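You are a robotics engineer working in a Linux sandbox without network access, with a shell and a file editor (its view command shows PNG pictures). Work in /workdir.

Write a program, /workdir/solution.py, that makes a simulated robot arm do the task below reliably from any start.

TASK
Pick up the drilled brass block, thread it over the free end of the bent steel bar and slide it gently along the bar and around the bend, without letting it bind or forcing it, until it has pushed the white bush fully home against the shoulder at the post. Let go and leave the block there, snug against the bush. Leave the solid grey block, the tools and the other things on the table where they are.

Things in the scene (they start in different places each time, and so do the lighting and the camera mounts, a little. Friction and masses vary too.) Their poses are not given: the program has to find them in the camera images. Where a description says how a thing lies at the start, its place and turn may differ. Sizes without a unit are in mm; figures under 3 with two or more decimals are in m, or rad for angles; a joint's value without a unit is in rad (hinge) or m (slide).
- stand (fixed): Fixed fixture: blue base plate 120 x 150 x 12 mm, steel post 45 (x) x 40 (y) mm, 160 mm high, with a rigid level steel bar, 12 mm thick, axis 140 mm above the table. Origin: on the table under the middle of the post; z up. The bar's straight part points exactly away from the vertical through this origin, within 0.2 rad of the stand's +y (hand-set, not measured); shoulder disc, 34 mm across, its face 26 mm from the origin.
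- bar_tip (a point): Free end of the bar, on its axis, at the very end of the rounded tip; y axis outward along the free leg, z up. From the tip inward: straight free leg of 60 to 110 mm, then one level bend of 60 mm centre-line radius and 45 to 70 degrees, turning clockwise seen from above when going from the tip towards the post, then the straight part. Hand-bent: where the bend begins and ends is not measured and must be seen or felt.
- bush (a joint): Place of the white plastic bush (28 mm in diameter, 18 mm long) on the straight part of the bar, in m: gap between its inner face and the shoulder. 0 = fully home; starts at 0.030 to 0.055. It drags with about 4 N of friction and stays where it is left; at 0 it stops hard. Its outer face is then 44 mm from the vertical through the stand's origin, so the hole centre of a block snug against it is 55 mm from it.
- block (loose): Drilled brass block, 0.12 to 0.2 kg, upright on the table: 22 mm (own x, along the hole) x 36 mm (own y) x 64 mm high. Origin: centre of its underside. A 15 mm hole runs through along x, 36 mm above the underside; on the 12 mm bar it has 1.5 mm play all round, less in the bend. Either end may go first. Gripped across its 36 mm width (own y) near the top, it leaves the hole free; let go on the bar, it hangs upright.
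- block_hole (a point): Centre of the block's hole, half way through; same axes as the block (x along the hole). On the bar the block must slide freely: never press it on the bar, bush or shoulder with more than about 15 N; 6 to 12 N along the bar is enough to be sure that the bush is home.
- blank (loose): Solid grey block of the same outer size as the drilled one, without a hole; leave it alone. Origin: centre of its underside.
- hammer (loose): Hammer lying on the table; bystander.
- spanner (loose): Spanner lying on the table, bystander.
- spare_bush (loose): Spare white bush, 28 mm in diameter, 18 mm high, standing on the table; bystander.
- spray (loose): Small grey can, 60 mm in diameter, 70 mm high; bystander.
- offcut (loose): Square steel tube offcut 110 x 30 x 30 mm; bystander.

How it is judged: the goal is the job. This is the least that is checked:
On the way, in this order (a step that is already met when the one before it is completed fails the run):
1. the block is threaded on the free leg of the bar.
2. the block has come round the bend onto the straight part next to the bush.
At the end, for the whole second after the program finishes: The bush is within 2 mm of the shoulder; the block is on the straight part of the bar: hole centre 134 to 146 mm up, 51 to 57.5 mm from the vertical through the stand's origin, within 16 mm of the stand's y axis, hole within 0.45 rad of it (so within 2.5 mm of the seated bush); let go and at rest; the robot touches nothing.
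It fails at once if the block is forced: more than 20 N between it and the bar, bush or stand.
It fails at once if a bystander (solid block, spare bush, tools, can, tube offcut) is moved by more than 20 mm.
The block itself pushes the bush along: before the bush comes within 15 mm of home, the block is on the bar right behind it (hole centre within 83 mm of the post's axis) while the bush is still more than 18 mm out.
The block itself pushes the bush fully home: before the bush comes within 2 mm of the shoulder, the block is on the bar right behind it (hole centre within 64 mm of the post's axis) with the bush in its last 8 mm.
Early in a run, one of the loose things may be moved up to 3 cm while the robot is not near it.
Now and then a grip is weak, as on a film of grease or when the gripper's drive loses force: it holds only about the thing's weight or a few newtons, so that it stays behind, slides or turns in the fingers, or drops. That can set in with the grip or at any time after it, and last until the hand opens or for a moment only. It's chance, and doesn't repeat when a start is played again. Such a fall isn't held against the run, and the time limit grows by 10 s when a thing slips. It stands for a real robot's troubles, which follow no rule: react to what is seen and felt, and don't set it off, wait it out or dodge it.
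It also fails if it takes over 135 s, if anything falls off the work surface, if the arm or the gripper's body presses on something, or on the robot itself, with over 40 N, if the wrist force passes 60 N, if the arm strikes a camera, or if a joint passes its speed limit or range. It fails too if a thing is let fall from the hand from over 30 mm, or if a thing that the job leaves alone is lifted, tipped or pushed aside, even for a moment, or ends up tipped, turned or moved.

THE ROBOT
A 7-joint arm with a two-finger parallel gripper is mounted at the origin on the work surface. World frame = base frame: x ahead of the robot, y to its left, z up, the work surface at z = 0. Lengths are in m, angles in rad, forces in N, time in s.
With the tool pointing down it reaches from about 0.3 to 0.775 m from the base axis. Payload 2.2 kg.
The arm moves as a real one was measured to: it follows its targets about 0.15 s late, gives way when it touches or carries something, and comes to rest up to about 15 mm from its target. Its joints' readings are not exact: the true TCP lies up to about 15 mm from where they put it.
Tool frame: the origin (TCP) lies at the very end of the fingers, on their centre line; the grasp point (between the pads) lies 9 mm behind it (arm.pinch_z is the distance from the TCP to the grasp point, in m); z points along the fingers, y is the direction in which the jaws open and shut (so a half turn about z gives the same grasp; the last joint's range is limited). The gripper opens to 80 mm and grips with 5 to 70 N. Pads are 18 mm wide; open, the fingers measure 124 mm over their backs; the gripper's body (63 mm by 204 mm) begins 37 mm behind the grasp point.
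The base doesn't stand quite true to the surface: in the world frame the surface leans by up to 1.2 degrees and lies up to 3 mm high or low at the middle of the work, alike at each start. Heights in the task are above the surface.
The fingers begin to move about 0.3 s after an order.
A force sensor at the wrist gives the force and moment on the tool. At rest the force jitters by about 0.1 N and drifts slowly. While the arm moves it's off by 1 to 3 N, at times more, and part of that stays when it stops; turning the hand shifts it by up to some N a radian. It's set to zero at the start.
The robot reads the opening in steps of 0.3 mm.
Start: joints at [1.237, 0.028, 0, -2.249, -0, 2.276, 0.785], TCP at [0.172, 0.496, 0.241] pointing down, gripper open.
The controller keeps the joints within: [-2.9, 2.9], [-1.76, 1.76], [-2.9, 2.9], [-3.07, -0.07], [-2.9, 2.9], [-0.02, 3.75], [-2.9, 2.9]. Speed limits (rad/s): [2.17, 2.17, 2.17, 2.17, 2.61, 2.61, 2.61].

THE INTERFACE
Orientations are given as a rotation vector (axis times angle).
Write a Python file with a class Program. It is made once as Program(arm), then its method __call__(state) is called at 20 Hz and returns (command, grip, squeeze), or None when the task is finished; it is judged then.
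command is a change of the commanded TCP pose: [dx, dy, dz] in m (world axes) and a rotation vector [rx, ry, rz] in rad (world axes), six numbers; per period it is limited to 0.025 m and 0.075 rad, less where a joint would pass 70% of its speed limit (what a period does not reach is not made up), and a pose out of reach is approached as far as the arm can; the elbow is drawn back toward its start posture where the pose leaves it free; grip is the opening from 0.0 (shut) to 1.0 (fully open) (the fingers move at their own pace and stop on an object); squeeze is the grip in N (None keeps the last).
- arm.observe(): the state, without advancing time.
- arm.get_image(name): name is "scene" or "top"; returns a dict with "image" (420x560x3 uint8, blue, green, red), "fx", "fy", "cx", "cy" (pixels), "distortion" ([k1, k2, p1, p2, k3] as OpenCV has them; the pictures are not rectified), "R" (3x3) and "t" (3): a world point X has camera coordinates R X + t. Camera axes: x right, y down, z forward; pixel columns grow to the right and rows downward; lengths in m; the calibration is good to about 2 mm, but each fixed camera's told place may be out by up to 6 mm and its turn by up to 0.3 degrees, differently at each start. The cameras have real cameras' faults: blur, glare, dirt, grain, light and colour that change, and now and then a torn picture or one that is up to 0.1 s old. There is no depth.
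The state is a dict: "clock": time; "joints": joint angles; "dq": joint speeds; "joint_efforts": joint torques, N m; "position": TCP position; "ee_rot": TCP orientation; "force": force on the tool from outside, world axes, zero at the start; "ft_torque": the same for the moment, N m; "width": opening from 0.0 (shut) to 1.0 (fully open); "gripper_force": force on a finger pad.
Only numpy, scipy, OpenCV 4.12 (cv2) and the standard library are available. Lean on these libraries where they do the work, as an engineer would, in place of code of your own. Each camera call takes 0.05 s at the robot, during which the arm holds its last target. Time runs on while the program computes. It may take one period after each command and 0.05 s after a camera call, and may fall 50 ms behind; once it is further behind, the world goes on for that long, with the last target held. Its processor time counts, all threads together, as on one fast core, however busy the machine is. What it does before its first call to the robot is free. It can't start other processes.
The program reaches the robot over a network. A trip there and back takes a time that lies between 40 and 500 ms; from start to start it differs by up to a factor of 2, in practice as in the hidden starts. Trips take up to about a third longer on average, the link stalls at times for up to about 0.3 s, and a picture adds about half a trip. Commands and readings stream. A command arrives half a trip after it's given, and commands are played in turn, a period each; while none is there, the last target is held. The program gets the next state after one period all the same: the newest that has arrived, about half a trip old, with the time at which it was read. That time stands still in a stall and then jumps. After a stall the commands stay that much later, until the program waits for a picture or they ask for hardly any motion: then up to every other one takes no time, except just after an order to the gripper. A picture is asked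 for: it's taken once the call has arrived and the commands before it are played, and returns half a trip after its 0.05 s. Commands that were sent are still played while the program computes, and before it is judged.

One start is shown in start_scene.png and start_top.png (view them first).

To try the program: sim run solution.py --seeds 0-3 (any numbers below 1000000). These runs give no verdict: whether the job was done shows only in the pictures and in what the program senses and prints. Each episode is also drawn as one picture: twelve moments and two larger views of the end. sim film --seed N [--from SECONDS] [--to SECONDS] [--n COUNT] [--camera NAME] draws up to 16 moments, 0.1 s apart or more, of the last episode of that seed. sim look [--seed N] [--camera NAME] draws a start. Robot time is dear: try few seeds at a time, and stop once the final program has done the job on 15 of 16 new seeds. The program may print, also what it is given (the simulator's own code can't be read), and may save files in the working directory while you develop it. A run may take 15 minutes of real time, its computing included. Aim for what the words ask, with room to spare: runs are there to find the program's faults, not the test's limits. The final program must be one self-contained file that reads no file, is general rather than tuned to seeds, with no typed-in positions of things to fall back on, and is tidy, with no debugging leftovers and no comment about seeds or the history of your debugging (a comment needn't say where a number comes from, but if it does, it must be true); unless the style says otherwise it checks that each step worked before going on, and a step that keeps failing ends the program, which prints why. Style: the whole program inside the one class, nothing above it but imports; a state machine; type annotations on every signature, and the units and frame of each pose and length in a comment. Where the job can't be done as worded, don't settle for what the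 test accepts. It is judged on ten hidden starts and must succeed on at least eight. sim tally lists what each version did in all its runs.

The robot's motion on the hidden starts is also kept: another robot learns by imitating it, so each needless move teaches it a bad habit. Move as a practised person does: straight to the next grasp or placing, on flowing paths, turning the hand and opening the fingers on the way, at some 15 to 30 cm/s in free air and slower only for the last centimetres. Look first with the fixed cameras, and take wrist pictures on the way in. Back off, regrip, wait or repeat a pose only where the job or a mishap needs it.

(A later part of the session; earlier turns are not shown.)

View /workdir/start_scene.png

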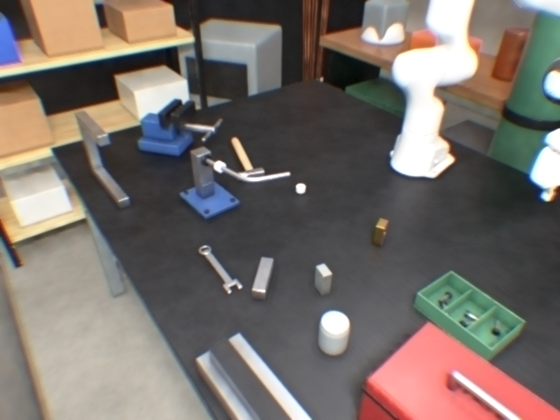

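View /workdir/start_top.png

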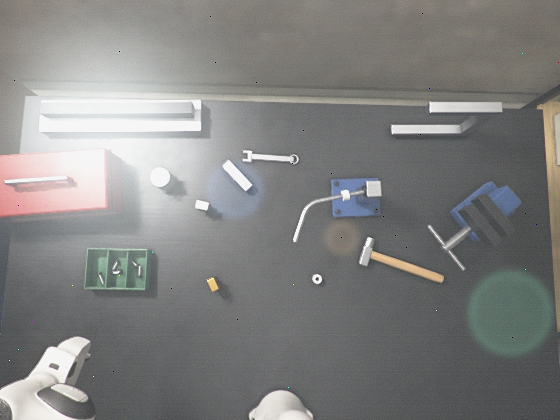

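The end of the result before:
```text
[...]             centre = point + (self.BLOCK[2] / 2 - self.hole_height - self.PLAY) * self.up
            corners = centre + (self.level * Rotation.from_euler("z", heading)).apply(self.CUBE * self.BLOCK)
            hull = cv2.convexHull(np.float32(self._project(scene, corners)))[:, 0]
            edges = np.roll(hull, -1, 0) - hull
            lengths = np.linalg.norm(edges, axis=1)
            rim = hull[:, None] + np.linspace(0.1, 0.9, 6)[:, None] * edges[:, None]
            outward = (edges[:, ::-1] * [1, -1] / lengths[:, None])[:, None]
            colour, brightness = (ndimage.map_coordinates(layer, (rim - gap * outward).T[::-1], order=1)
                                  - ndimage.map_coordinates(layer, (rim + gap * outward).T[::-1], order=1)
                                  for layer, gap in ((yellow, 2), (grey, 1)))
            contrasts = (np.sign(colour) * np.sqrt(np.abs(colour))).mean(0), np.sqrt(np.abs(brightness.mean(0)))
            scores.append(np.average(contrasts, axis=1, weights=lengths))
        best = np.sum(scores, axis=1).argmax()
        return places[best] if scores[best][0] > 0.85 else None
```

```bash
cd /workdir; wc solution.py; sed -n 262,640p solution.py
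```

```bash
cd /workdir; sed -n 640,915p solution.py
```

```text
 1123  8022 67147 solution.py
            if not (yield from self._move(way, turn, 0.2, self._lost)):
                break
        else:
            yield from self._put_down(self.goal[2] - grip[2], self.BLOCK[1])
            return "hover"
        if self.tcp[2] - grip[2] < 0.04:
            return self._trouble("the block stayed behind", "hover")
        return self._trouble("the block fell", "find_block")

    def _state_aim(self) -> Steps:
        """In front of the tip: sees once more where the hand truly is."""
        yield from self._wait(0.2)
        if not self._see_hand():
            print("The wrist is not seen at the tip; going by the earlier picture.")
        return "thread"

    def _state_thread(self) -> Steps:
        """Feeds the hole over the tip, giving way to it."""
        self.speed, stuck = 0.0, 0.0
        for _ in range(6):
            self._feed(0.011, np.inf, feel=False)
            yield
        self._zero_wrist()
        while self._place() > self.bar[5] - 0.002:
            if self._lost():
                return self._trouble("the block fell", "find_block")
            if self._weak() and self.s > self.bar[5] + 0.012:
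                return self._trouble("the grip is weak", "set_down")
            stuck = stuck + self.PERIOD if self._resistance() > 2.5 and self._progress() < 0.001 else 0.0
            if stuck > 1.0 or np.linalg.norm(self._wrench()[:3]) > 13:
                return self._trouble("the tip missed the hole", "back_off")
            self._feed(0.011, 6.0)
            yield
        return "slide"

    def _state_back_off(self) -> Steps:
        """After a miss: draws back and moves the hole to where the tip was felt on the block's face."""
        force, moment = np.split(np.mean(self.wrenches, axis=0) - self.tare, 2)
        outward = self._outward(self.bar[5])
        lever = self.turn.apply(self.hole + [0, 0, self.WRIST_TO_TCP]) - outward * self.BLOCK[0] / 2  # wrist to hole's mouth
        touch = np.cross(outward, moment - np.cross(lever, force)) / max(force @ outward, 1.0)  # world, m, from the mouth
        off_line = self.tcp - self._pose_on_bar(self._place())[0]
        self.s = self.bar[5] + self.STAND_OFF
        yield from self._move([self._pose_on_bar(self.s)[0]], self.goal_turn, 0.05)
        if self.visits["back_off"] % 3 == 0:
            return "set_down"
        reach = np.linalg.norm(touch) + 1e-9
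        self.felt_shift = self.felt_shift + off_line + touch / reach * np.clip(reach - 0.002, 0.004, 0.010)
        yield from self._move([self._pose_on_bar(self.s)[0]], self.goal_turn, 0.05)
        return "thread"

    def _state_slide(self) -> Steps:
        """Follows the bar round the bend, up to the bush."""
        bend_start, bend_end = self.bar[3] - 0.012, self.bar[3] + self.bar[4] * self.BEND_RADIUS + 0.015
        stuck = 0.0
        while self._place() > self.bush_touch + 0.008:
            if self._lost():
                return self._trouble("the block slipped from the fingers", "regrip")
            if self._weak(0.3) and self._place() < self.bar[5] - 0.02:
                return self._trouble("the grip is weak", "regrip")
            stuck = stuck + self.PERIOD if self._resistance() > 4.0 and self._progress() < 0.001 else 0.0
            if stuck > 1.0 or np.linalg.norm(self._wrench()[:3]) > 13:
                return self._trouble("the block binds", "ease")
            self._feed(0.020 if bend_start < self.s < bend_end or self.s < self.bush_touch else 0.028, 7.0)
            yield
        return "seat"

    def _state_ease(self) -> Steps:
        """Takes the push off a block that binds and lets it settle on the bar."""
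        self.s, self.speed = self._place() + 0.002, 0.0
        for _ in range(25):
            self._feed(0.0, 7.0)
            yield
        return "slide"

    def _state_seat(self) -> Steps:
        """Pushes the bush along until it stops hard."""
        firm = 0.0
        while firm < 0.25:
            if self._lost() or self._place() < self.HOME - 0.015:
                return self._trouble("the block slid in the fingers", "regrip")
            if self._weak(0.3):
                return self._trouble("the grip is weak", "regrip")
            if np.linalg.norm(self._wrench()[:3]) > 15:
                break
            firm = firm + self.PERIOD if self._resistance() > 8.0 and self._progress() < 0.0004 else 0.0
            self._feed(np.interp(self._place() - self.HOME, [0.008, 0.022], [0.005, 0.016]), 10.0)
            yield
        if self._place() > self.HOME + 0.006 and abs(self._place() - self.last_stop) > 0.003:
            self.last_stop = self._place()
            return self._trouble("the block stops short of home", "ease")
        return "release"

    def _state_release(self) -> Steps:
        """Lets go, lifts the hand clear and checks where the block hangs."""
        yield from self._let_go()
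        seen = self._see_hanging(self._look("scene"))
        if seen is None:
            return self._trouble("the bush was felt to stop at home, but the picture does not show the block", "done")
        if seen > self.HOME + 0.013:
            return self._trouble("the block hangs short of home", "regrip")
        print(f"{self.clock:5.1f} s: the bush is home and the block hangs against it.")
        return "done"

    def _state_regrip(self) -> Steps:
        """Opens the hand, sees where the block hangs on the bar and grips it afresh."""
        if self.gap == 0:
            yield from self._let_go()
        seen = self._see_hanging(self._look("scene"))
        if seen is None:
            return self._trouble("the block is not seen on the bar", "find_block" if self.s > self.bar[5] - 0.04 else "regrip")
        self.s, self.speed = max(seen, self.HOME), 0.0
        self.hole = np.array([0.0, 0.0, self.GRIP_HEIGHT - self.HOLE_HEIGHT])
        self.felt_shift, self.felt_turn = self.felt_shift * [1, 1, 0], 0.0
        grip, turn = self._pose_on_bar(self.s)
        grip = grip - self.PLAY * self.up  # the block hangs by the top of its hole
        self._zero_wrist()
        way = [grip + 0.085 * self.up] * 2 + [grip + 0.03 * self.up, grip]
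        free = yield from self._move(way, turn, 0.10, self._bumped)
        if free:
            yield from self._settle()
        self._zero_wrist()
        if not free or not (yield from self._close(self.BLOCK[1])):
            yield from self._let_go()
            return self._trouble("the block was not gripped", "regrip")
        self.hole[2] = np.clip(self.hole[2] + (self.tcp - grip) @ self.up, 0.007, 0.015)
        self.tare[2] -= 1.5  # N: about the block's weight
        return "slide"

    # ---------------------------------------------------------------- moves

    def _move(self, way: list, turn: Rotation, speed: float = 0.25, stop: Optional[Callable[[], bool]] = None,
              straight: float = 0.0, turn_rate: float = 0.9) -> Steps:
        """Sweeps the TCP along a Bezier curve with the control points `way` (world, m) at about `speed` (m/s).

        After the first `straight` (m) the hand swings to `turn` (world) at up to about `turn_rate` (rad/s).
        Returns False if `stop` cut the move short.
        """
        def shares(count: int) -> np.ndarray:
            phase = (np.arange(count) + 0.5) / count
            speeds = np.sin(np.pi / 2 * (np.minimum(phase, 1 - phase) / min(0.5, 11 / count)).clip(0, 1)) ** 2
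            return np.cumsum(speeds) / speeds.sum()
        curve = interpolate.BPoly(np.array([self.goal, *way])[:, None], [0, 1])
        knots = np.linspace(0, 1, 80)
        lengths = np.r_[0, np.cumsum(np.linalg.norm(np.diff(curve(knots), axis=0), axis=1) + 1e-9)]
        first, sweep = self.goal_turn, (turn * self.goal_turn.inv()).as_rotvec()
        lead_in = int((straight / speed + 0.25) / self.PERIOD) if straight else 0
        count = 9 + int(max(lengths[-1] / speed / self.PERIOD, lead_in + np.linalg.norm(sweep) / turn_rate / self.PERIOD))
        for gone, turned in zip(shares(count), np.r_[np.zeros(lead_in), shares(count - lead_in)]):
            if stop and stop():
                if stop == self._bumped:
                    self.goal, self.goal_turn = self.tcp, self.turn
                return False
            self.goal = curve(np.interp(gone * lengths[-1], lengths, knots))
            self.goal_turn = Rotation.from_rotvec(turned * sweep) * first
            yield
        return True

    def _wait(self, seconds: float) -> Steps:
        for _ in range(round(seconds / self.PERIOD)):
            self._learn_trim()
            yield

    def _settle(self) -> Steps:
        """Waits, trimming the target, until the TCP rests at the goal."""
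        for _ in range(80):
            if np.linalg.norm(self.tcp - self.goal) < 0.002 and self.tcp_speed < 0.01:
                break
            self._learn_trim()
            yield

    def _close(self, width: float) -> Steps:
        """Closes the fingers once the hand has arrived; True if they hold something `width` (m) wide."""
        for _ in range(40):
            if np.linalg.norm(self.tcp - self.goal) < 0.008:
                break
            if self._bumped():
                self.goal = self.tcp
                return False
            self._learn_trim()
            yield
        self.gap = 0.0
        widths = deque([np.inf], maxlen=4)
        for _ in range(60):
            if self.pad_force < 1:
                self._learn_trim()
            yield
            if self.fresh:
                widths.append(self.width)
            if self.width < width + 0.010 and np.ptp(widths) < 0.0005:
                break
        return abs(self.width - width) < 0.0025

    def _open(self, width: float) -> Steps:
        """Opens the fingers until they are clear of something `width` (m) wide."""
        self.gap = width + self.OPEN - self.BLOCK[1]
        for _ in range(60):
            if self.width > width + 0.006:
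                break
            yield

    def _put_down(self, depth: float, width: float) -> Steps:
        """Lowers a block gripped across `width` (m) by `depth` (m), or until it stands on the table, and lets go."""
        if depth > 0.01:
            yield from self._settle()
        self._zero_wrist()
        for _ in range(int(depth / 0.001)):
            if self._wrench()[2] > 3.0:
                self.goal = np.r_[self.goal[:2], self.tcp[2]]
                break
            self.goal = self.goal - 0.001 * self.up
            yield
        yield from self._open(width)

    def _let_go(self) -> Steps:
        """Takes the push off, opens the fingers and lifts the hand clear of the bar."""
        self.s, self.speed = min(self._place(), self.s + 0.012), 0.0
        self.goal, self.goal_turn = self._pose_on_bar(self.s)
        yield from self._open(self.BLOCK[1])
        yield from self._move([self.goal + 0.09 * self.up], self.goal_turn, 0.2)

    def _feed(self, speed: float, push: float, feel: bool = True) -> None:
        """One period along the bar at up to `speed` (m/s) and `push` (N), yielding to side force and twist if `feel`."""
        place = self._place()
        outward = self._outward(place)
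        force, moment = np.split(self._wrench() * feel, 2)
        resistance = force @ outward
        side_force = force - resistance * outward
        side_force *= max(0.0, 1 - 0.7 / (np.linalg.norm(side_force) + 1e-9))
        lever = self.turn.apply(self.hole + [0, 0, self.WRIST_TO_TCP])  # world, m: wrist to hole
        twist = (moment - np.cross(lever, force)) @ self.up
        twist -= np.clip(twist, -0.06, 0.06)
        if self.fresh:
            self.felt_shift = self.felt_shift + self.PERIOD * 0.0006 * np.clip(side_force, -6, 6)
            self.felt_turn += self.PERIOD * 0.12 * np.clip(twist, -0.4, 0.4)
        self._learn_trim(outward, np.r_[0.0006 * side_force, 0.06 * twist * self.up])

        # The target may lead the hole by the distance covered in the delay, plus what the push needs.
        lead = speed * (self.delay + 5) * self.PERIOD + 0.005 + max(resistance, 0.0) / 900
        wanted = speed * min(np.clip((push - resistance) / 2.5, -1, 1), np.clip((lead - place + self.s) / 0.003, 0, 1))
        self.speed = min(wanted, self.speed + 0.002)
        self.s -= self.speed * self.PERIOD
        self.goal, self.goal_turn = self._pose_on_bar(self.s)

    # ---------------------------------------------------------------- arm

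    def _kinematics(self, joints: np.ndarray) -> tuple:
        """TCP position (world, m), rotation and Jacobian, and the joints' origins (world, m), for joint angles (rad)."""
        frame, axes, origins = np.eye(4), [], []
        for (a, d, alpha), angle in zip(self.LINKS, joints):
            ca, sa, c, s = np.cos(alpha), np.sin(alpha), np.cos(angle), np.sin(angle)
            frame = frame @ [[c, -s, 0, a], [s * ca, c * ca, -sa, -d * sa], [s * sa, c * sa, ca, d * ca], [0, 0, 0, 1]]
            axes.append(frame[:3, 2])
            origins.append(frame[:3, 3])
        tcp = origins[-1] + self.WRIST_TO_TCP * axes[-1]
        turn = Rotation.from_matrix(frame[:3, :3]) * Rotation.from_rotvec([0, 0, -np.pi / 4])
        return tcp, turn, np.vstack([np.cross(axes, tcp - origins).T, np.transpose(axes)]), np.array(origins)

    def _read(self, state: dict) -> None:
        """Takes in a reading, with the TCP pose (world, m) corrected by the calibration."""
        self.fresh = not self.wrenches or state["clock"] > self.clock
        self.clock, self.joints = state["clock"], state["joints"] + self.JOINT_ZERO
        tcp, self.turn, self.jacobian, _ = self._kinematics(self.joints)
        self.tcp = tcp + self.hand_shift
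        self.read_error = self.tcp - state["position"]  # world, m
        self.read_turn_error = self.turn * Rotation.from_rotvec(state["ee_rot"]).inv()
        self.tcp_speed = np.linalg.norm(self.jacobian[:3] @ state["dq"])  # m/s
        self.width, self.pad_force = state["width"] * self.FULL_GAP, state["gripper_force"]
        if self.pad_force > self.SQUEEZE / 2:
            self.firm_at = self.clock
        if self.fresh:
            self.wrenches.append(np.r_[state["force"], state["ft_torque"]])
            self.track.append(self.tcp)

    def _servo(self) -> np.ndarray:
        """The command (world, m and rad) that brings the TCP to the goal in spite of the joints' friction."""
        self.trail.append((self.goal, self.goal_turn, self.trim))
        aimed, aimed_turn = self.goal + self.trim[:3], Rotation.from_rotvec(self.trim[3:]) * self.goal_turn
        at, at_turn, jacobian, _ = self._kinematics(self.sent_joints)
        to_joints = np.linalg.pinv(jacobian)
        drift = self.joints - self.sent_joints
        self.sent_joints = (self.sent_joints + 0.1 * (drift - to_joints @ jacobian @ drift)
                            + to_joints @ np.r_[self.sent - at, (self.sent_turn * at_turn.inv()).as_rotvec()])
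        motion = to_joints @ np.r_[aimed - self.aimed, (aimed_turn * self.aimed_turn.inv()).as_rotvec()]
        self.aimed, self.aimed_turn = aimed, aimed_turn
        self.lean = np.clip(self.lean + motion / 0.0015, -1, 1)

        flange = self.jacobian.copy()
        flange[:3] += np.cross(flange[3:].T, self.turn.apply([0, 0, -self.FLANGE_TO_TCP])).T
        stiffness = np.diag(self.JOINT_STIFFNESS) + flange.T @ np.diag(self.FLANGE_STIFFNESS) @ flange
        extra = self.jacobian @ np.linalg.solve(stiffness, self.JOINT_FRICTION * self.lean)
        target = aimed + extra[:3] - self.read_error
        target_turn = self.read_turn_error.inv() * Rotation.from_rotvec(extra[3:]) * aimed_turn

        step = np.r_[target - self.sent, (target_turn * self.sent_turn.inv()).as_rotvec()]
        step /= max(1.0, np.linalg.norm(step[:3]) / 0.022, np.linalg.norm(step[3:]) / 0.07,
                    np.max(np.abs(to_joints @ step) / (0.55 * self.JOINT_SPEED * self.PERIOD)))
        self.sent, self.sent_turn = self.sent + step[:3], Rotation.from_rotvec(step[3:]) * self.sent_turn
        return step

    def _learn_trim(self, along: Optional[np.ndarray] = None, give: Optional[np.ndarray] = None) -> None:
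        """Trims the target by how far the TCP is off its recent path.

        On the bar, errors in the direction `along` (world) are left alone and `give` (world, m and rad) is allowed.
        """
        if not self.fresh or self.tcp_speed > 0.05 or not self.trail:
            return
        recent = list(self.trail)[-self.delay - 8:]
        goal, goal_turn, _ = min(recent, key=lambda past: np.linalg.norm(past[0] - self.tcp))
        error = np.r_[self.tcp - goal, (self.turn * goal_turn.inv()).as_rotvec()]
        change = self.trail[-min(self.delay, len(self.trail))][2] - error - self.trim
        if along is not None:
            change += give
            change[:3] -= (change[:3] @ along) * along
        limit = np.repeat([0.08, 0.3], 3)
        self.trim = np.clip(self.trim + 0.12 * change, -limit, limit)

    def _zero_wrist(self) -> None:
        self.tare = np.mean(list(self.wrenches)[-3:], axis=0)

    def _wrench(self) -> np.ndarray:
        """Force (N) and moment (N m) from what is touched, in world axes."""
        return np.mean(list(self.wrenches)[-2:], axis=0) - self.tare

    def _bumped(self) -> bool:
        return np.linalg.norm(self._wrench()[:3]) > 6.0

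    def _lost(self, width: float = BLOCK[1]) -> bool:
        """Whether the fingers no longer stand `width` (m) apart."""
        return abs(self.width - width) > 0.004

    def _weak(self, seconds: float = 0.0) -> bool:
        """Whether the pads have pressed only feebly for more than `seconds`."""
        return self.clock - self.firm_at > seconds

    def _progress(self) -> float:
        """How far (m) the TCP has moved over the latest readings."""
        return np.linalg.norm(self.track[-1] - self.track[0])

    def _yaw(self) -> float:
        """Heading (rad, world) of the goal's tool x axis, unwrapped about the middle of the last joint's range."""
        x, y, _ = self.goal_turn.apply([1, 0, 0])
        return (np.arctan2(y, x) - 1.0 + np.pi) % (2 * np.pi) + 1.0 - np.pi

    @staticmethod
    def _nearest_yaw(yaw: float, near: float) -> float:
        """`yaw` (rad) give or take half turns, closest to `near`."""
        return near + (yaw - near + np.pi / 2) % np.pi - np.pi / 2

    def _grasp_turn(self) -> Rotation:
        """The handier of the two hand rotations (world) that grip the standing block across its width."""
        return self._hand_down(self._nearest_yaw(self.block[2], np.clip(self._yaw(), -0.4, 1.4)))

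    def _hand_down(self, yaw: float) -> Rotation:
        """Hand square to the surface, with tool x at the heading `yaw` (rad, world)."""
        return self.level * Rotation.from_euler("xz", [np.pi, yaw])

    # ---------------------------------------------------------------- planning round a stray block

    def _crowding(self, tcp: np.ndarray, turn: Rotation, clutter: Optional[np.ndarray] = None) -> float:
        """How badly (0: not at all) a TCP pose (world, m) is out of reach or crowds the bar, the post and the clutter."""
        joints = self.start_joints + np.r_[np.arctan2(tcp[1], tcp[0]) - self.start_joints[0], np.zeros(6)]
        for _ in range(14):
            at, at_turn, jacobian, origins = self._kinematics(joints)
            error = np.r_[tcp - at, (turn * at_turn.inv()).as_rotvec()]
            step = jacobian.T @ np.linalg.solve(jacobian @ jacobian.T + 1e-3 * np.eye(6), error)
            joints = joints + step / max(1.0, np.abs(step).max() / 0.5)
        if np.linalg.norm(error) > 0.004 or np.any(joints < self.JOINT_RANGE[0] + 0.15) or np.any(joints > self.JOINT_RANGE[1] - 0.15):
            return np.inf

        # Spheres (tool frame: y, z and radius, m) that cover the fingers, the gripper's body and the wrist.
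        spheres = np.array([(y, z, 0.012) for y in (-0.035, 0.035) for z in (-0.012, -0.03)]
                           + [(y, z, r) for y in np.linspace(-0.077, 0.077, 7) for z, r in ((-0.068, 0.026), (-0.088, 0.030))]
                           + [(0, z, 0.046) for z in (-0.135, -0.16, -0.19, -0.24)])
        centres = np.vstack([tcp + turn.apply(np.c_[0 * spheres[:, 0], spheres[:, :2]]), origins[5]])
        radii = np.r_[spheres[:, 2], 0.07]
        bar = self._bar_path(self.bar, np.linspace(0, self.bar[5], 50))[0]
        post = np.array([self._above(self.bar, height) for height in np.linspace(0, 0.14, 6)])
        fixed = np.minimum(spatial.distance.cdist(centres, bar).min(1) - 0.006, spatial.distance.cdist(centres, post).min(1) - 0.034)
```

```text
        fixed = np.minimum(spatial.distance.cdist(centres, bar).min(1) - 0.006, spatial.distance.cdist(centres, post).min(1) - 0.034)
        crowding = 20 * (radii + 0.010 - fixed).clip(0).max()
        if clutter is None:
            return crowding
        room = ndimage.map_coordinates(clutter, ((centres[:, :2] - self.MAP_CORNER) / self.MAP_CELL).T, order=1, mode="nearest")
        bottoms = (centres - self._above(centres, 0))[:, 2] - radii
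        return crowding + ((radii + 0.008 - room).clip(0) * (1 - bottoms / 0.075).clip(0)).max()

    def _plan_pick(self, centre: np.ndarray, axes: np.ndarray, clutter: np.ndarray) -> Optional[tuple]:
        """TCP pose (world, m and rotation) and jaw gap (m) of the roomiest grip on the block at `centre` (world, m).

        A lying block is best gripped with the hand leaning 45 degrees to its top, so that it can be stood up.
        """
        lying = abs(axes[:, 2] @ self.up) < 0.5
        height = (centre - self._above(centre, 0))[2]
        options = []
        for k, sign, tilt in itertools.product((0, 1), (1, -1), np.radians([0, 22.5, -22.5, 45, -45])):
            jaws = sign * axes[:, k]
            if abs(jaws @ self.up) > 0.5:
                continue
            fingers = Rotation.from_rotvec(tilt * jaws).apply(-self.up)
            turn = Rotation.from_matrix(np.c_[np.cross(jaws, fingers), jaws, fingers])
            lean = -fingers @ axes[:, 2]
            pinch = centre + (0.02 * lean * axes[:, 2] + (0.018 - height).clip(0) * self.up if lying else 0.02 * self.up)
            grip = pinch + self.arm.pinch_z * fingers
            if lying:
                penalty = 0.0 if lean > 0.6 else 0.004 if lean < -0.6 else 0.008
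            else:
                penalty = 0.004 * abs(tilt)
            penalty += 0.0002 * (turn * self.goal_turn.inv()).magnitude()
            back = grip - 0.09 * fingers
            way = (grip, grip - 0.045 * fingers, back, back + 0.04 * self.up, back + 0.08 * self.up, self._above(back, 0.2))
            options.append((penalty + max(self._crowding(tcp, turn, clutter) for tcp in way), grip, turn, self.BLOCK[k]))
        cost, *plan = min(options, key=lambda option: option[0])
        return tuple(plan) if cost < 0.15 else None

    def _plan_place(self, centre: np.ndarray, attitude: Rotation, clutter: np.ndarray) -> tuple:
        """TCP pose (world, m and rotation) that sets the held block on the clearest spot, standing if the grip allows.

        `centre` (m) and `attitude` are the block's, in the tool frame.
        """
        cells = self.MAP_CELLS
        handy = (np.abs(np.linalg.norm(cells, axis=-1) - 0.51) < 0.06) & (cells[..., 1] < 0.3) & (cells[..., 1] > -0.1)
        bar = self._bar_path(self.bar, np.linspace(0, self.bar[5], 30))[0][:, :2]
        spots = cells[handy]
        room = np.minimum(clutter[handy], spatial.distance.cdist(spots, bar).min(1) - 0.08)
        spot = spots[(room.clip(max=0.13) - 0.05 * np.linalg.norm(spots - self.goal[:2], axis=1)).argmax()]

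        top = attitude.apply([0, 0, 1])  # tool frame
        upward = -np.sign(top[2]) * top if abs(top[2]) > 0.6 else self.goal_turn.inv().apply(self.up)
        height = np.abs(attitude.inv().apply(upward)) @ self.BLOCK / 2
        righted = Rotation.align_vectors([self.up], [self.goal_turn.apply(upward)])[0] * self.goal_turn
        options = []
        for yaw in np.arange(-5, 7) * np.pi / 6:
            turn = Rotation.from_rotvec(yaw * self.up) * righted
            tcp = self._above(spot, height) - turn.apply(centre)
            lie = turn.apply(top)[:2] @ spot / np.linalg.norm(spot)  # a block left lying should point away from the base
            cost = self._crowding(tcp, turn, clutter) + 0.001 * (turn * self.goal_turn.inv()).magnitude() - 0.004 * lie
            options.append((cost, tcp, turn))
        return min(options, key=lambda option: option[0])[1:]

    # ---------------------------------------------------------------- geometry

    def _above(self, place: np.ndarray, height: float) -> np.ndarray:
        """World point (m) at the x, y of `place`, `height` (m) above the surface."""
        xy = np.asarray(place)[..., :2]
        return np.concatenate([xy, (self.TABLE[0] + xy @ self.TABLE[1:] + height)[..., None]], axis=-1)

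    def _bar_path(self, bar: Any, s: Any) -> tuple:
        """Points (world, m) on the axis of a bar laid out like self.bar, and its outward heading (rad), at s (m)."""
        x, y, heading, straight, bend = bar[:5]
        turned = np.clip((s - straight) / self.BEND_RADIUS, 0, bend)
        leg = np.maximum(s - straight - bend * self.BEND_RADIUS, 0)
        tangent = np.exp(1j * turned)
        flat = np.minimum(s, straight) + 1j * self.BEND_RADIUS * (1 - tangent) + leg * tangent
        flat = x + 1j * y + flat * np.exp(1j * heading)
        return self._above(np.stack([flat.real, flat.imag], -1), self.BAR_HEIGHT), heading + turned

    def _outward(self, s: float) -> np.ndarray:
        """Unit vector (world) along the bar at s (m), towards the tip."""
        heading = self._bar_path(self.bar, s)[1]
        return self.level.apply([np.cos(heading), np.sin(heading), 0])

    def _pose_on_bar(self, s: float) -> tuple:
        """TCP pose (world, m and rotation) that has the hole at s (m), square to the bar under the whole block."""
        points, headings = self._bar_path(self.bar, s + np.linspace(-0.5, 0.5, 7) * self.BLOCK[0])
        turn = self._hand_down(headings.mean() + self.flip + self.felt_turn)
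        return points.mean(0) + self.felt_shift - turn.apply(self.hole), turn

    def _way_to_tip(self, start: np.ndarray) -> list:
        """Bezier control points (world, m) of the TCP from a grip on the table up to the tip, wide enough to miss the bar."""
        end, outward = self._pose_on_bar(self.bar[5] + self.STAND_OFF)[0], self._outward(self.bar[5])
        bar = self._bar_path(self.bar, np.linspace(0, self.bar[5], 40))[0]
        for swing in np.arange(0, 0.16, 0.03):
            way = [start + [0, 0, 0.12], np.r_[start[:2], end[2] + 0.02] + swing * outward, end + (0.06 + swing / 2) * outward, end]
            points = interpolate.BPoly(np.array([start, *way])[:, None], [0, 1])(np.linspace(0.35, 0.88, 20))
            if spatial.distance.cdist(points[:, :2], bar[:, :2]).min() > 0.045:
                break
        return way

    def _place(self) -> float:
        """s (m) of the hole's centre, by the joints."""
        hole = self.tcp + self.turn.apply(self.hole) - self.felt_shift
        s = np.arange(0.02, self.bar[5] + 0.08, 0.00025)
        return s[np.linalg.norm(self._bar_path(self.bar, s)[0] - hole, axis=1).argmin()]

    def _resistance(self) -> float:
        """Force (N) against the block's travel towards the post."""
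        return self._wrench()[:3] @ self._outward(self._place())

    # ---------------------------------------------------------------- pictures

    def _look(self, name: str) -> dict:
        """A picture with its calibration, rid of stuck pixels and tint, as layers of grey, yellow and blue."""
        view = self.arm.get_image(name)
        self._read(self.arm.observe())
        image = view["image"].astype(np.float32)
        ring = np.uint8([[1, 1, 1], [1, 0, 1], [1, 1, 1]])
        stuck = (image > cv2.dilate(image, ring) + 50) | (image < cv2.erode(image, ring) - 50)
        image = np.where(stuck, cv2.medianBlur(image, 3), image)
        middle = image[150:300:2, 150:400:2] + 5
        blue, green, red = cv2.split(image / np.median(middle / middle[..., 1:2], axis=(0, 1)))
        yellow = np.minimum(0.6 * red + 0.4 * green, red + 10) - blue
        burnt_out = (image[..., 2] > 238) & (name == "top")  # such a face keeps its colour only round its rim
        yellow = np.where(burnt_out, cv2.morphologyEx(yellow, cv2.MORPH_CLOSE, np.ones((15, 15))), yellow)
        view = dict(view, grey=0.15 * blue + 0.55 * green + 0.3 * red, yellow=yellow,
                    brass=np.minimum(yellow, 1.5 * (green - blue) + 60 * burnt_out), blue=(blue - red) / (blue + red + 30))
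        return self._shifted(view) if name == "scene" else view

    def _shifted(self, scene: dict) -> dict:
        told = scene.get("told_t", scene["t"])
        return dict(scene, told_t=told, t=told + self.scene_shift)

    @staticmethod
    def _eye(view: dict) -> np.ndarray:
        """The camera's position (world, m)."""
        return -view["R"].T @ view["t"]

    @staticmethod
    def _project(view: dict, points: np.ndarray) -> np.ndarray:
        """Pixels (column, row) of world points (m)."""
        matrix = np.array([[view["fx"], 0, view["cx"]], [0, view["fy"], view["cy"]], [0, 0, 1]])
        camera = points @ view["R"].T + view["t"]
        flat = camera[..., :2] / camera[..., 2:]
        flat = flat * (1 + view["distortion"][0] * (flat ** 2).sum(-1, keepdims=True))
        return flat * matrix.diagonal()[:2] + matrix[:2, 2]

    def _unproject(self, view: dict, pixels: np.ndarray, height: float) -> np.ndarray:
        """World points (m) that lie `height` (m) above the surface and show at `pixels` (column, row)."""
        matrix = np.array([[view["fx"], 0, view["cx"]], [0, view["fy"], view["cy"]], [0, 0, 1]])
        flat = cv2.undistortPoints(np.array(pixels, float).reshape(-1, 1, 2), matrix, view["distortion"])
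        rays, eye = np.c_[flat[:, 0], np.ones(len(flat))] @ view["R"], self._eye(view)
        return eye + ((self._above(eye, height) - eye) @ self.up / (rays @ self.up))[:, None] * rays

    def _sample(self, view: dict, layer: np.ndarray, points: np.ndarray) -> np.ndarray:
        """Values of a picture layer at world points (m)."""
        pixels = self._project(view, points)
        return ndimage.map_coordinates(layer, [pixels[..., 1], pixels[..., 0]], order=1, mode="nearest")

    def _silhouette(self, view: dict, boxes: list, margin: int) -> np.ndarray:
        """Mask of boxes, each (centre (world, m), axes, size (m)), grown by `margin` pixels."""
        mask = np.zeros(view["grey"].shape, np.uint8)
        for centre, axes, size in boxes:
            corners = self._project(view, centre + (self.CUBE * size) @ axes.T)
            cv2.fillConvexPoly(mask, cv2.convexHull(np.int32(np.round(corners))), 1)
        return cv2.dilate(mask, cv2.getStructuringElement(cv2.MORPH_ELLIPSE, (2 * margin + 1,) * 2)) > 0

    def _bar_mask(self, view: dict, thickness: int) -> np.ndarray:
        """Pixels along the bar, in a band `thickness` pixels wide."""
        line = self._project(view, self._bar_path(self.bar, np.linspace(0, self.bar[5], 30))[0])
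        return cv2.polylines(np.zeros(view["grey"].shape, np.uint8), [np.int32(np.round(line))], False, 1, thickness) > 0

    def _hand_mask(self, view: dict) -> np.ndarray:
        """Pixels that the gripper's body and fingers cover."""
        parts = [([0, 0, -0.078], [0.046, 0.204, 0.064])]  # tool frame, m: centre and size
        for side in (-1, 1):
            parts.append(([0, side * (self.width / 2 + 0.006), -0.010], [0.020, 0.012, 0.020]))
            parts.append(([0, side * (self.width / 2 + 0.011), -0.035], [0.020, 0.022, 0.030]))
        axes = self.turn.as_matrix()
        return self._silhouette(view, [(self.tcp + axes @ centre, axes, size) for centre, size in parts], 2)

    def _find_outline(self, view: dict, layer: np.ndarray, centre: np.ndarray, rim: np.ndarray, outward: np.ndarray,
                      span: float) -> tuple:
        """Moves a level outline by up to `span` (m) to where `layer` is highest inside it against outside.

        `rim` holds its points about `centre` (world, m), `outward` their normals. Gives the new centre and the contrasts.
        """
        layer = cv2.GaussianBlur(layer, (0, 0), 0.7)
        for reach, step, gap in ((span, 0.002, 0.003), (0.002, 0.00025, 0.0015)):
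            offsets = np.arange(-reach, reach + step / 2, step)
            centres = centre + np.stack(np.meshgrid(offsets, offsets, [0]), -1).reshape(-1, 1, 3)
            contrast = self._sample(view, layer, centres + rim - gap * outward) - self._sample(view, layer, centres + rim + gap * outward)
            best = (np.sign(contrast) * np.sqrt(np.abs(contrast))).mean(1).argmax()
            centre = centres[best, 0]
        return centre, contrast[best]

    def _see_hand(self) -> bool:
        """Finds the cap on the wrist from above and corrects the hand's position by it."""
        view = self._look("top")
        angles = np.linspace(0, 2 * np.pi, 48, endpoint=False)
        ring = self.turn.apply(np.c_[np.cos(angles), np.sin(angles), 0 * angles])
        expected = self.tcp + self.turn.apply([0, 0, -self.CAP_TO_TCP])  # world, m
        centre, contrast = self._find_outline(view, -view["grey"], expected, self.CAP_RADIUS * ring, ring, 0.022)
        if np.mean(contrast > 0.2 * max(np.median(contrast), 8)) < 0.8:
            return False
        shift = centre - expected
        self.hand_shift, self.tcp, self.read_error = self.hand_shift + shift, self.tcp + shift, self.read_error + shift
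        self.goal, self.aimed = self.goal + shift, self.aimed + shift
        self.trail = deque(((goal + shift, *rest) for goal, *rest in self.trail), self.trail.maxlen)
        return True

    # ---------------------------------------------------------------- seeing the bar

    def _rectangle(self, size: list, heading: float) -> tuple:
        """Rim points (world, m, about its middle) and normals of a level rectangle with size[0] (m) along `heading` (rad)."""
        outward = np.repeat([[1, 0, 0], [0, 1, 0], [-1, 0, 0], [0, -1, 0]], 10, axis=0)
        rim = (outward + np.tile(np.linspace(-0.85, 0.85, 10), 4)[:, None] * outward[:, [1, 0, 2]]) * [*size, 0] / 2
        turn = self.level * Rotation.from_euler("z", heading)
        return turn.apply(rim), turn.apply(outward)

    def _find_post(self, top: dict) -> Optional[np.ndarray]:
        """World x, y (m) of the post and heading (rad) of the stand's y axis, from the blue plate and the post's top."""
        blue = cv2.GaussianBlur(top["blue"], (0, 0), 1.0)
        patches = []
        for level in (0.05, 0.08, 0.12, 0.17, 0.23):
            mask = cv2.morphologyEx(np.uint8(blue > level), cv2.MORPH_OPEN, np.ones((3, 3)))
            mask = cv2.morphologyEx(mask, cv2.MORPH_CLOSE, np.ones((11, 11)))
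            for contour in cv2.findContours(mask, cv2.RETR_EXTERNAL, cv2.CHAIN_APPROX_NONE)[0]:
                if len(contour) > 80:
                    outline = self._unproject(top, cv2.convexHull(contour), 0.012)[:, :2]
                    centre, size, angle = cv2.minAreaRect(np.float32(outline))
                    heading = np.radians(angle + 90 * (size[1] > size[0])) % np.pi
                    if np.hypot(*centre) < 0.82:
                        patches.append((abs(min(size) - 0.120) + abs(max(size) - 0.150), *centre, heading))
        if not patches:
            return None
        plates = []
        for _, x, y, rough in sorted(patches)[:2]:
            for heading in rough + np.array([-0.05, 0, 0.05]):
                centre, contrast = self._find_outline(top, top["blue"], self._above([x, y], 0.012),
                                                      *self._rectangle([0.150, 0.120], heading), 0.02)
                plates.append((np.sqrt(contrast.clip(0)).mean(), *centre[:2], heading))
        _, x, y, heading = max(plates)
        post = [x, y] - self.POST_BEHIND_PLATE * np.array([np.cos(heading), np.sin(heading)]) + self.POST_HEIGHT * self.up[:2]
        centre, _ = self._find_outline(top, top["grey"], self._above(post, self.POST_HEIGHT),
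                                       *self._rectangle([0.040, 0.045], heading), 0.008)
        return np.r_[centre[:2], heading]

    def _strip(self, view: dict, bar: np.ndarray, s: np.ndarray, across: Any, lift: float = 0.0) -> np.ndarray:
        """Brightness at s (m, rows) and `across` (m to the left, columns), `lift` (m) above the bar's axis."""
        points, heading = self._bar_path(bar, s)
        left = np.stack([-np.sin(heading), np.cos(heading), 0 * heading], -1)
        grid = points[:, None] + np.reshape(across, (-1, 1)) * left[:, None] + lift * self.up
        return np.sqrt(self._sample(view, view["grey"], grid) + 5)

    @staticmethod
    def _stripe(profiles: np.ndarray, places: np.ndarray, width: float) -> tuple:
        """Middle (m) and strength of the bright stripe `width` (m) wide in each row sampled at `places` (m)."""
        slope = ndimage.gaussian_filter1d(profiles, 1.5, axis=1, order=1)
        half = round(width / 2 / (places[1] - places[0]))
        places = places[half:-half]
        score = np.sqrt(slope[:, :-2 * half].clip(0) * (-slope[:, 2 * half:]).clip(0))
        peak = score.max(1, keepdims=True)
        weight = (score - 0.5 * peak).clip(1e-12) * (np.abs(places - places[score.argmax(1), None]) < 0.004)
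        return weight @ places / weight.sum(1), peak[:, 0] + 1e-9

    def _bar_middle(self, top: dict, bar: np.ndarray, s: np.ndarray) -> tuple:
        """World x, y (m) of the bar's middle as seen near a guess `bar` at s (m), and how far to trust each, 0.3 to 1."""
        across = np.arange(-0.024, 0.024, 0.0005)
        offset, strength = self._stripe(ndimage.gaussian_filter1d(self._strip(top, bar, s, across), 1.0, axis=0), across, 0.012)
        points, heading = self._bar_path(bar, s)
        return points[:, :2] + offset[:, None] * np.c_[-np.sin(heading), np.cos(heading)], (strength / np.median(strength)).clip(0.3, 1)

    def _bar_end(self, view: dict, bar: np.ndarray, s: np.ndarray) -> float:
        """The s (m), among those given, where the bright bar ends."""
        strip = self._strip(view, bar, s, [-0.013, -0.002, 0, 0.002, 0.013])
```

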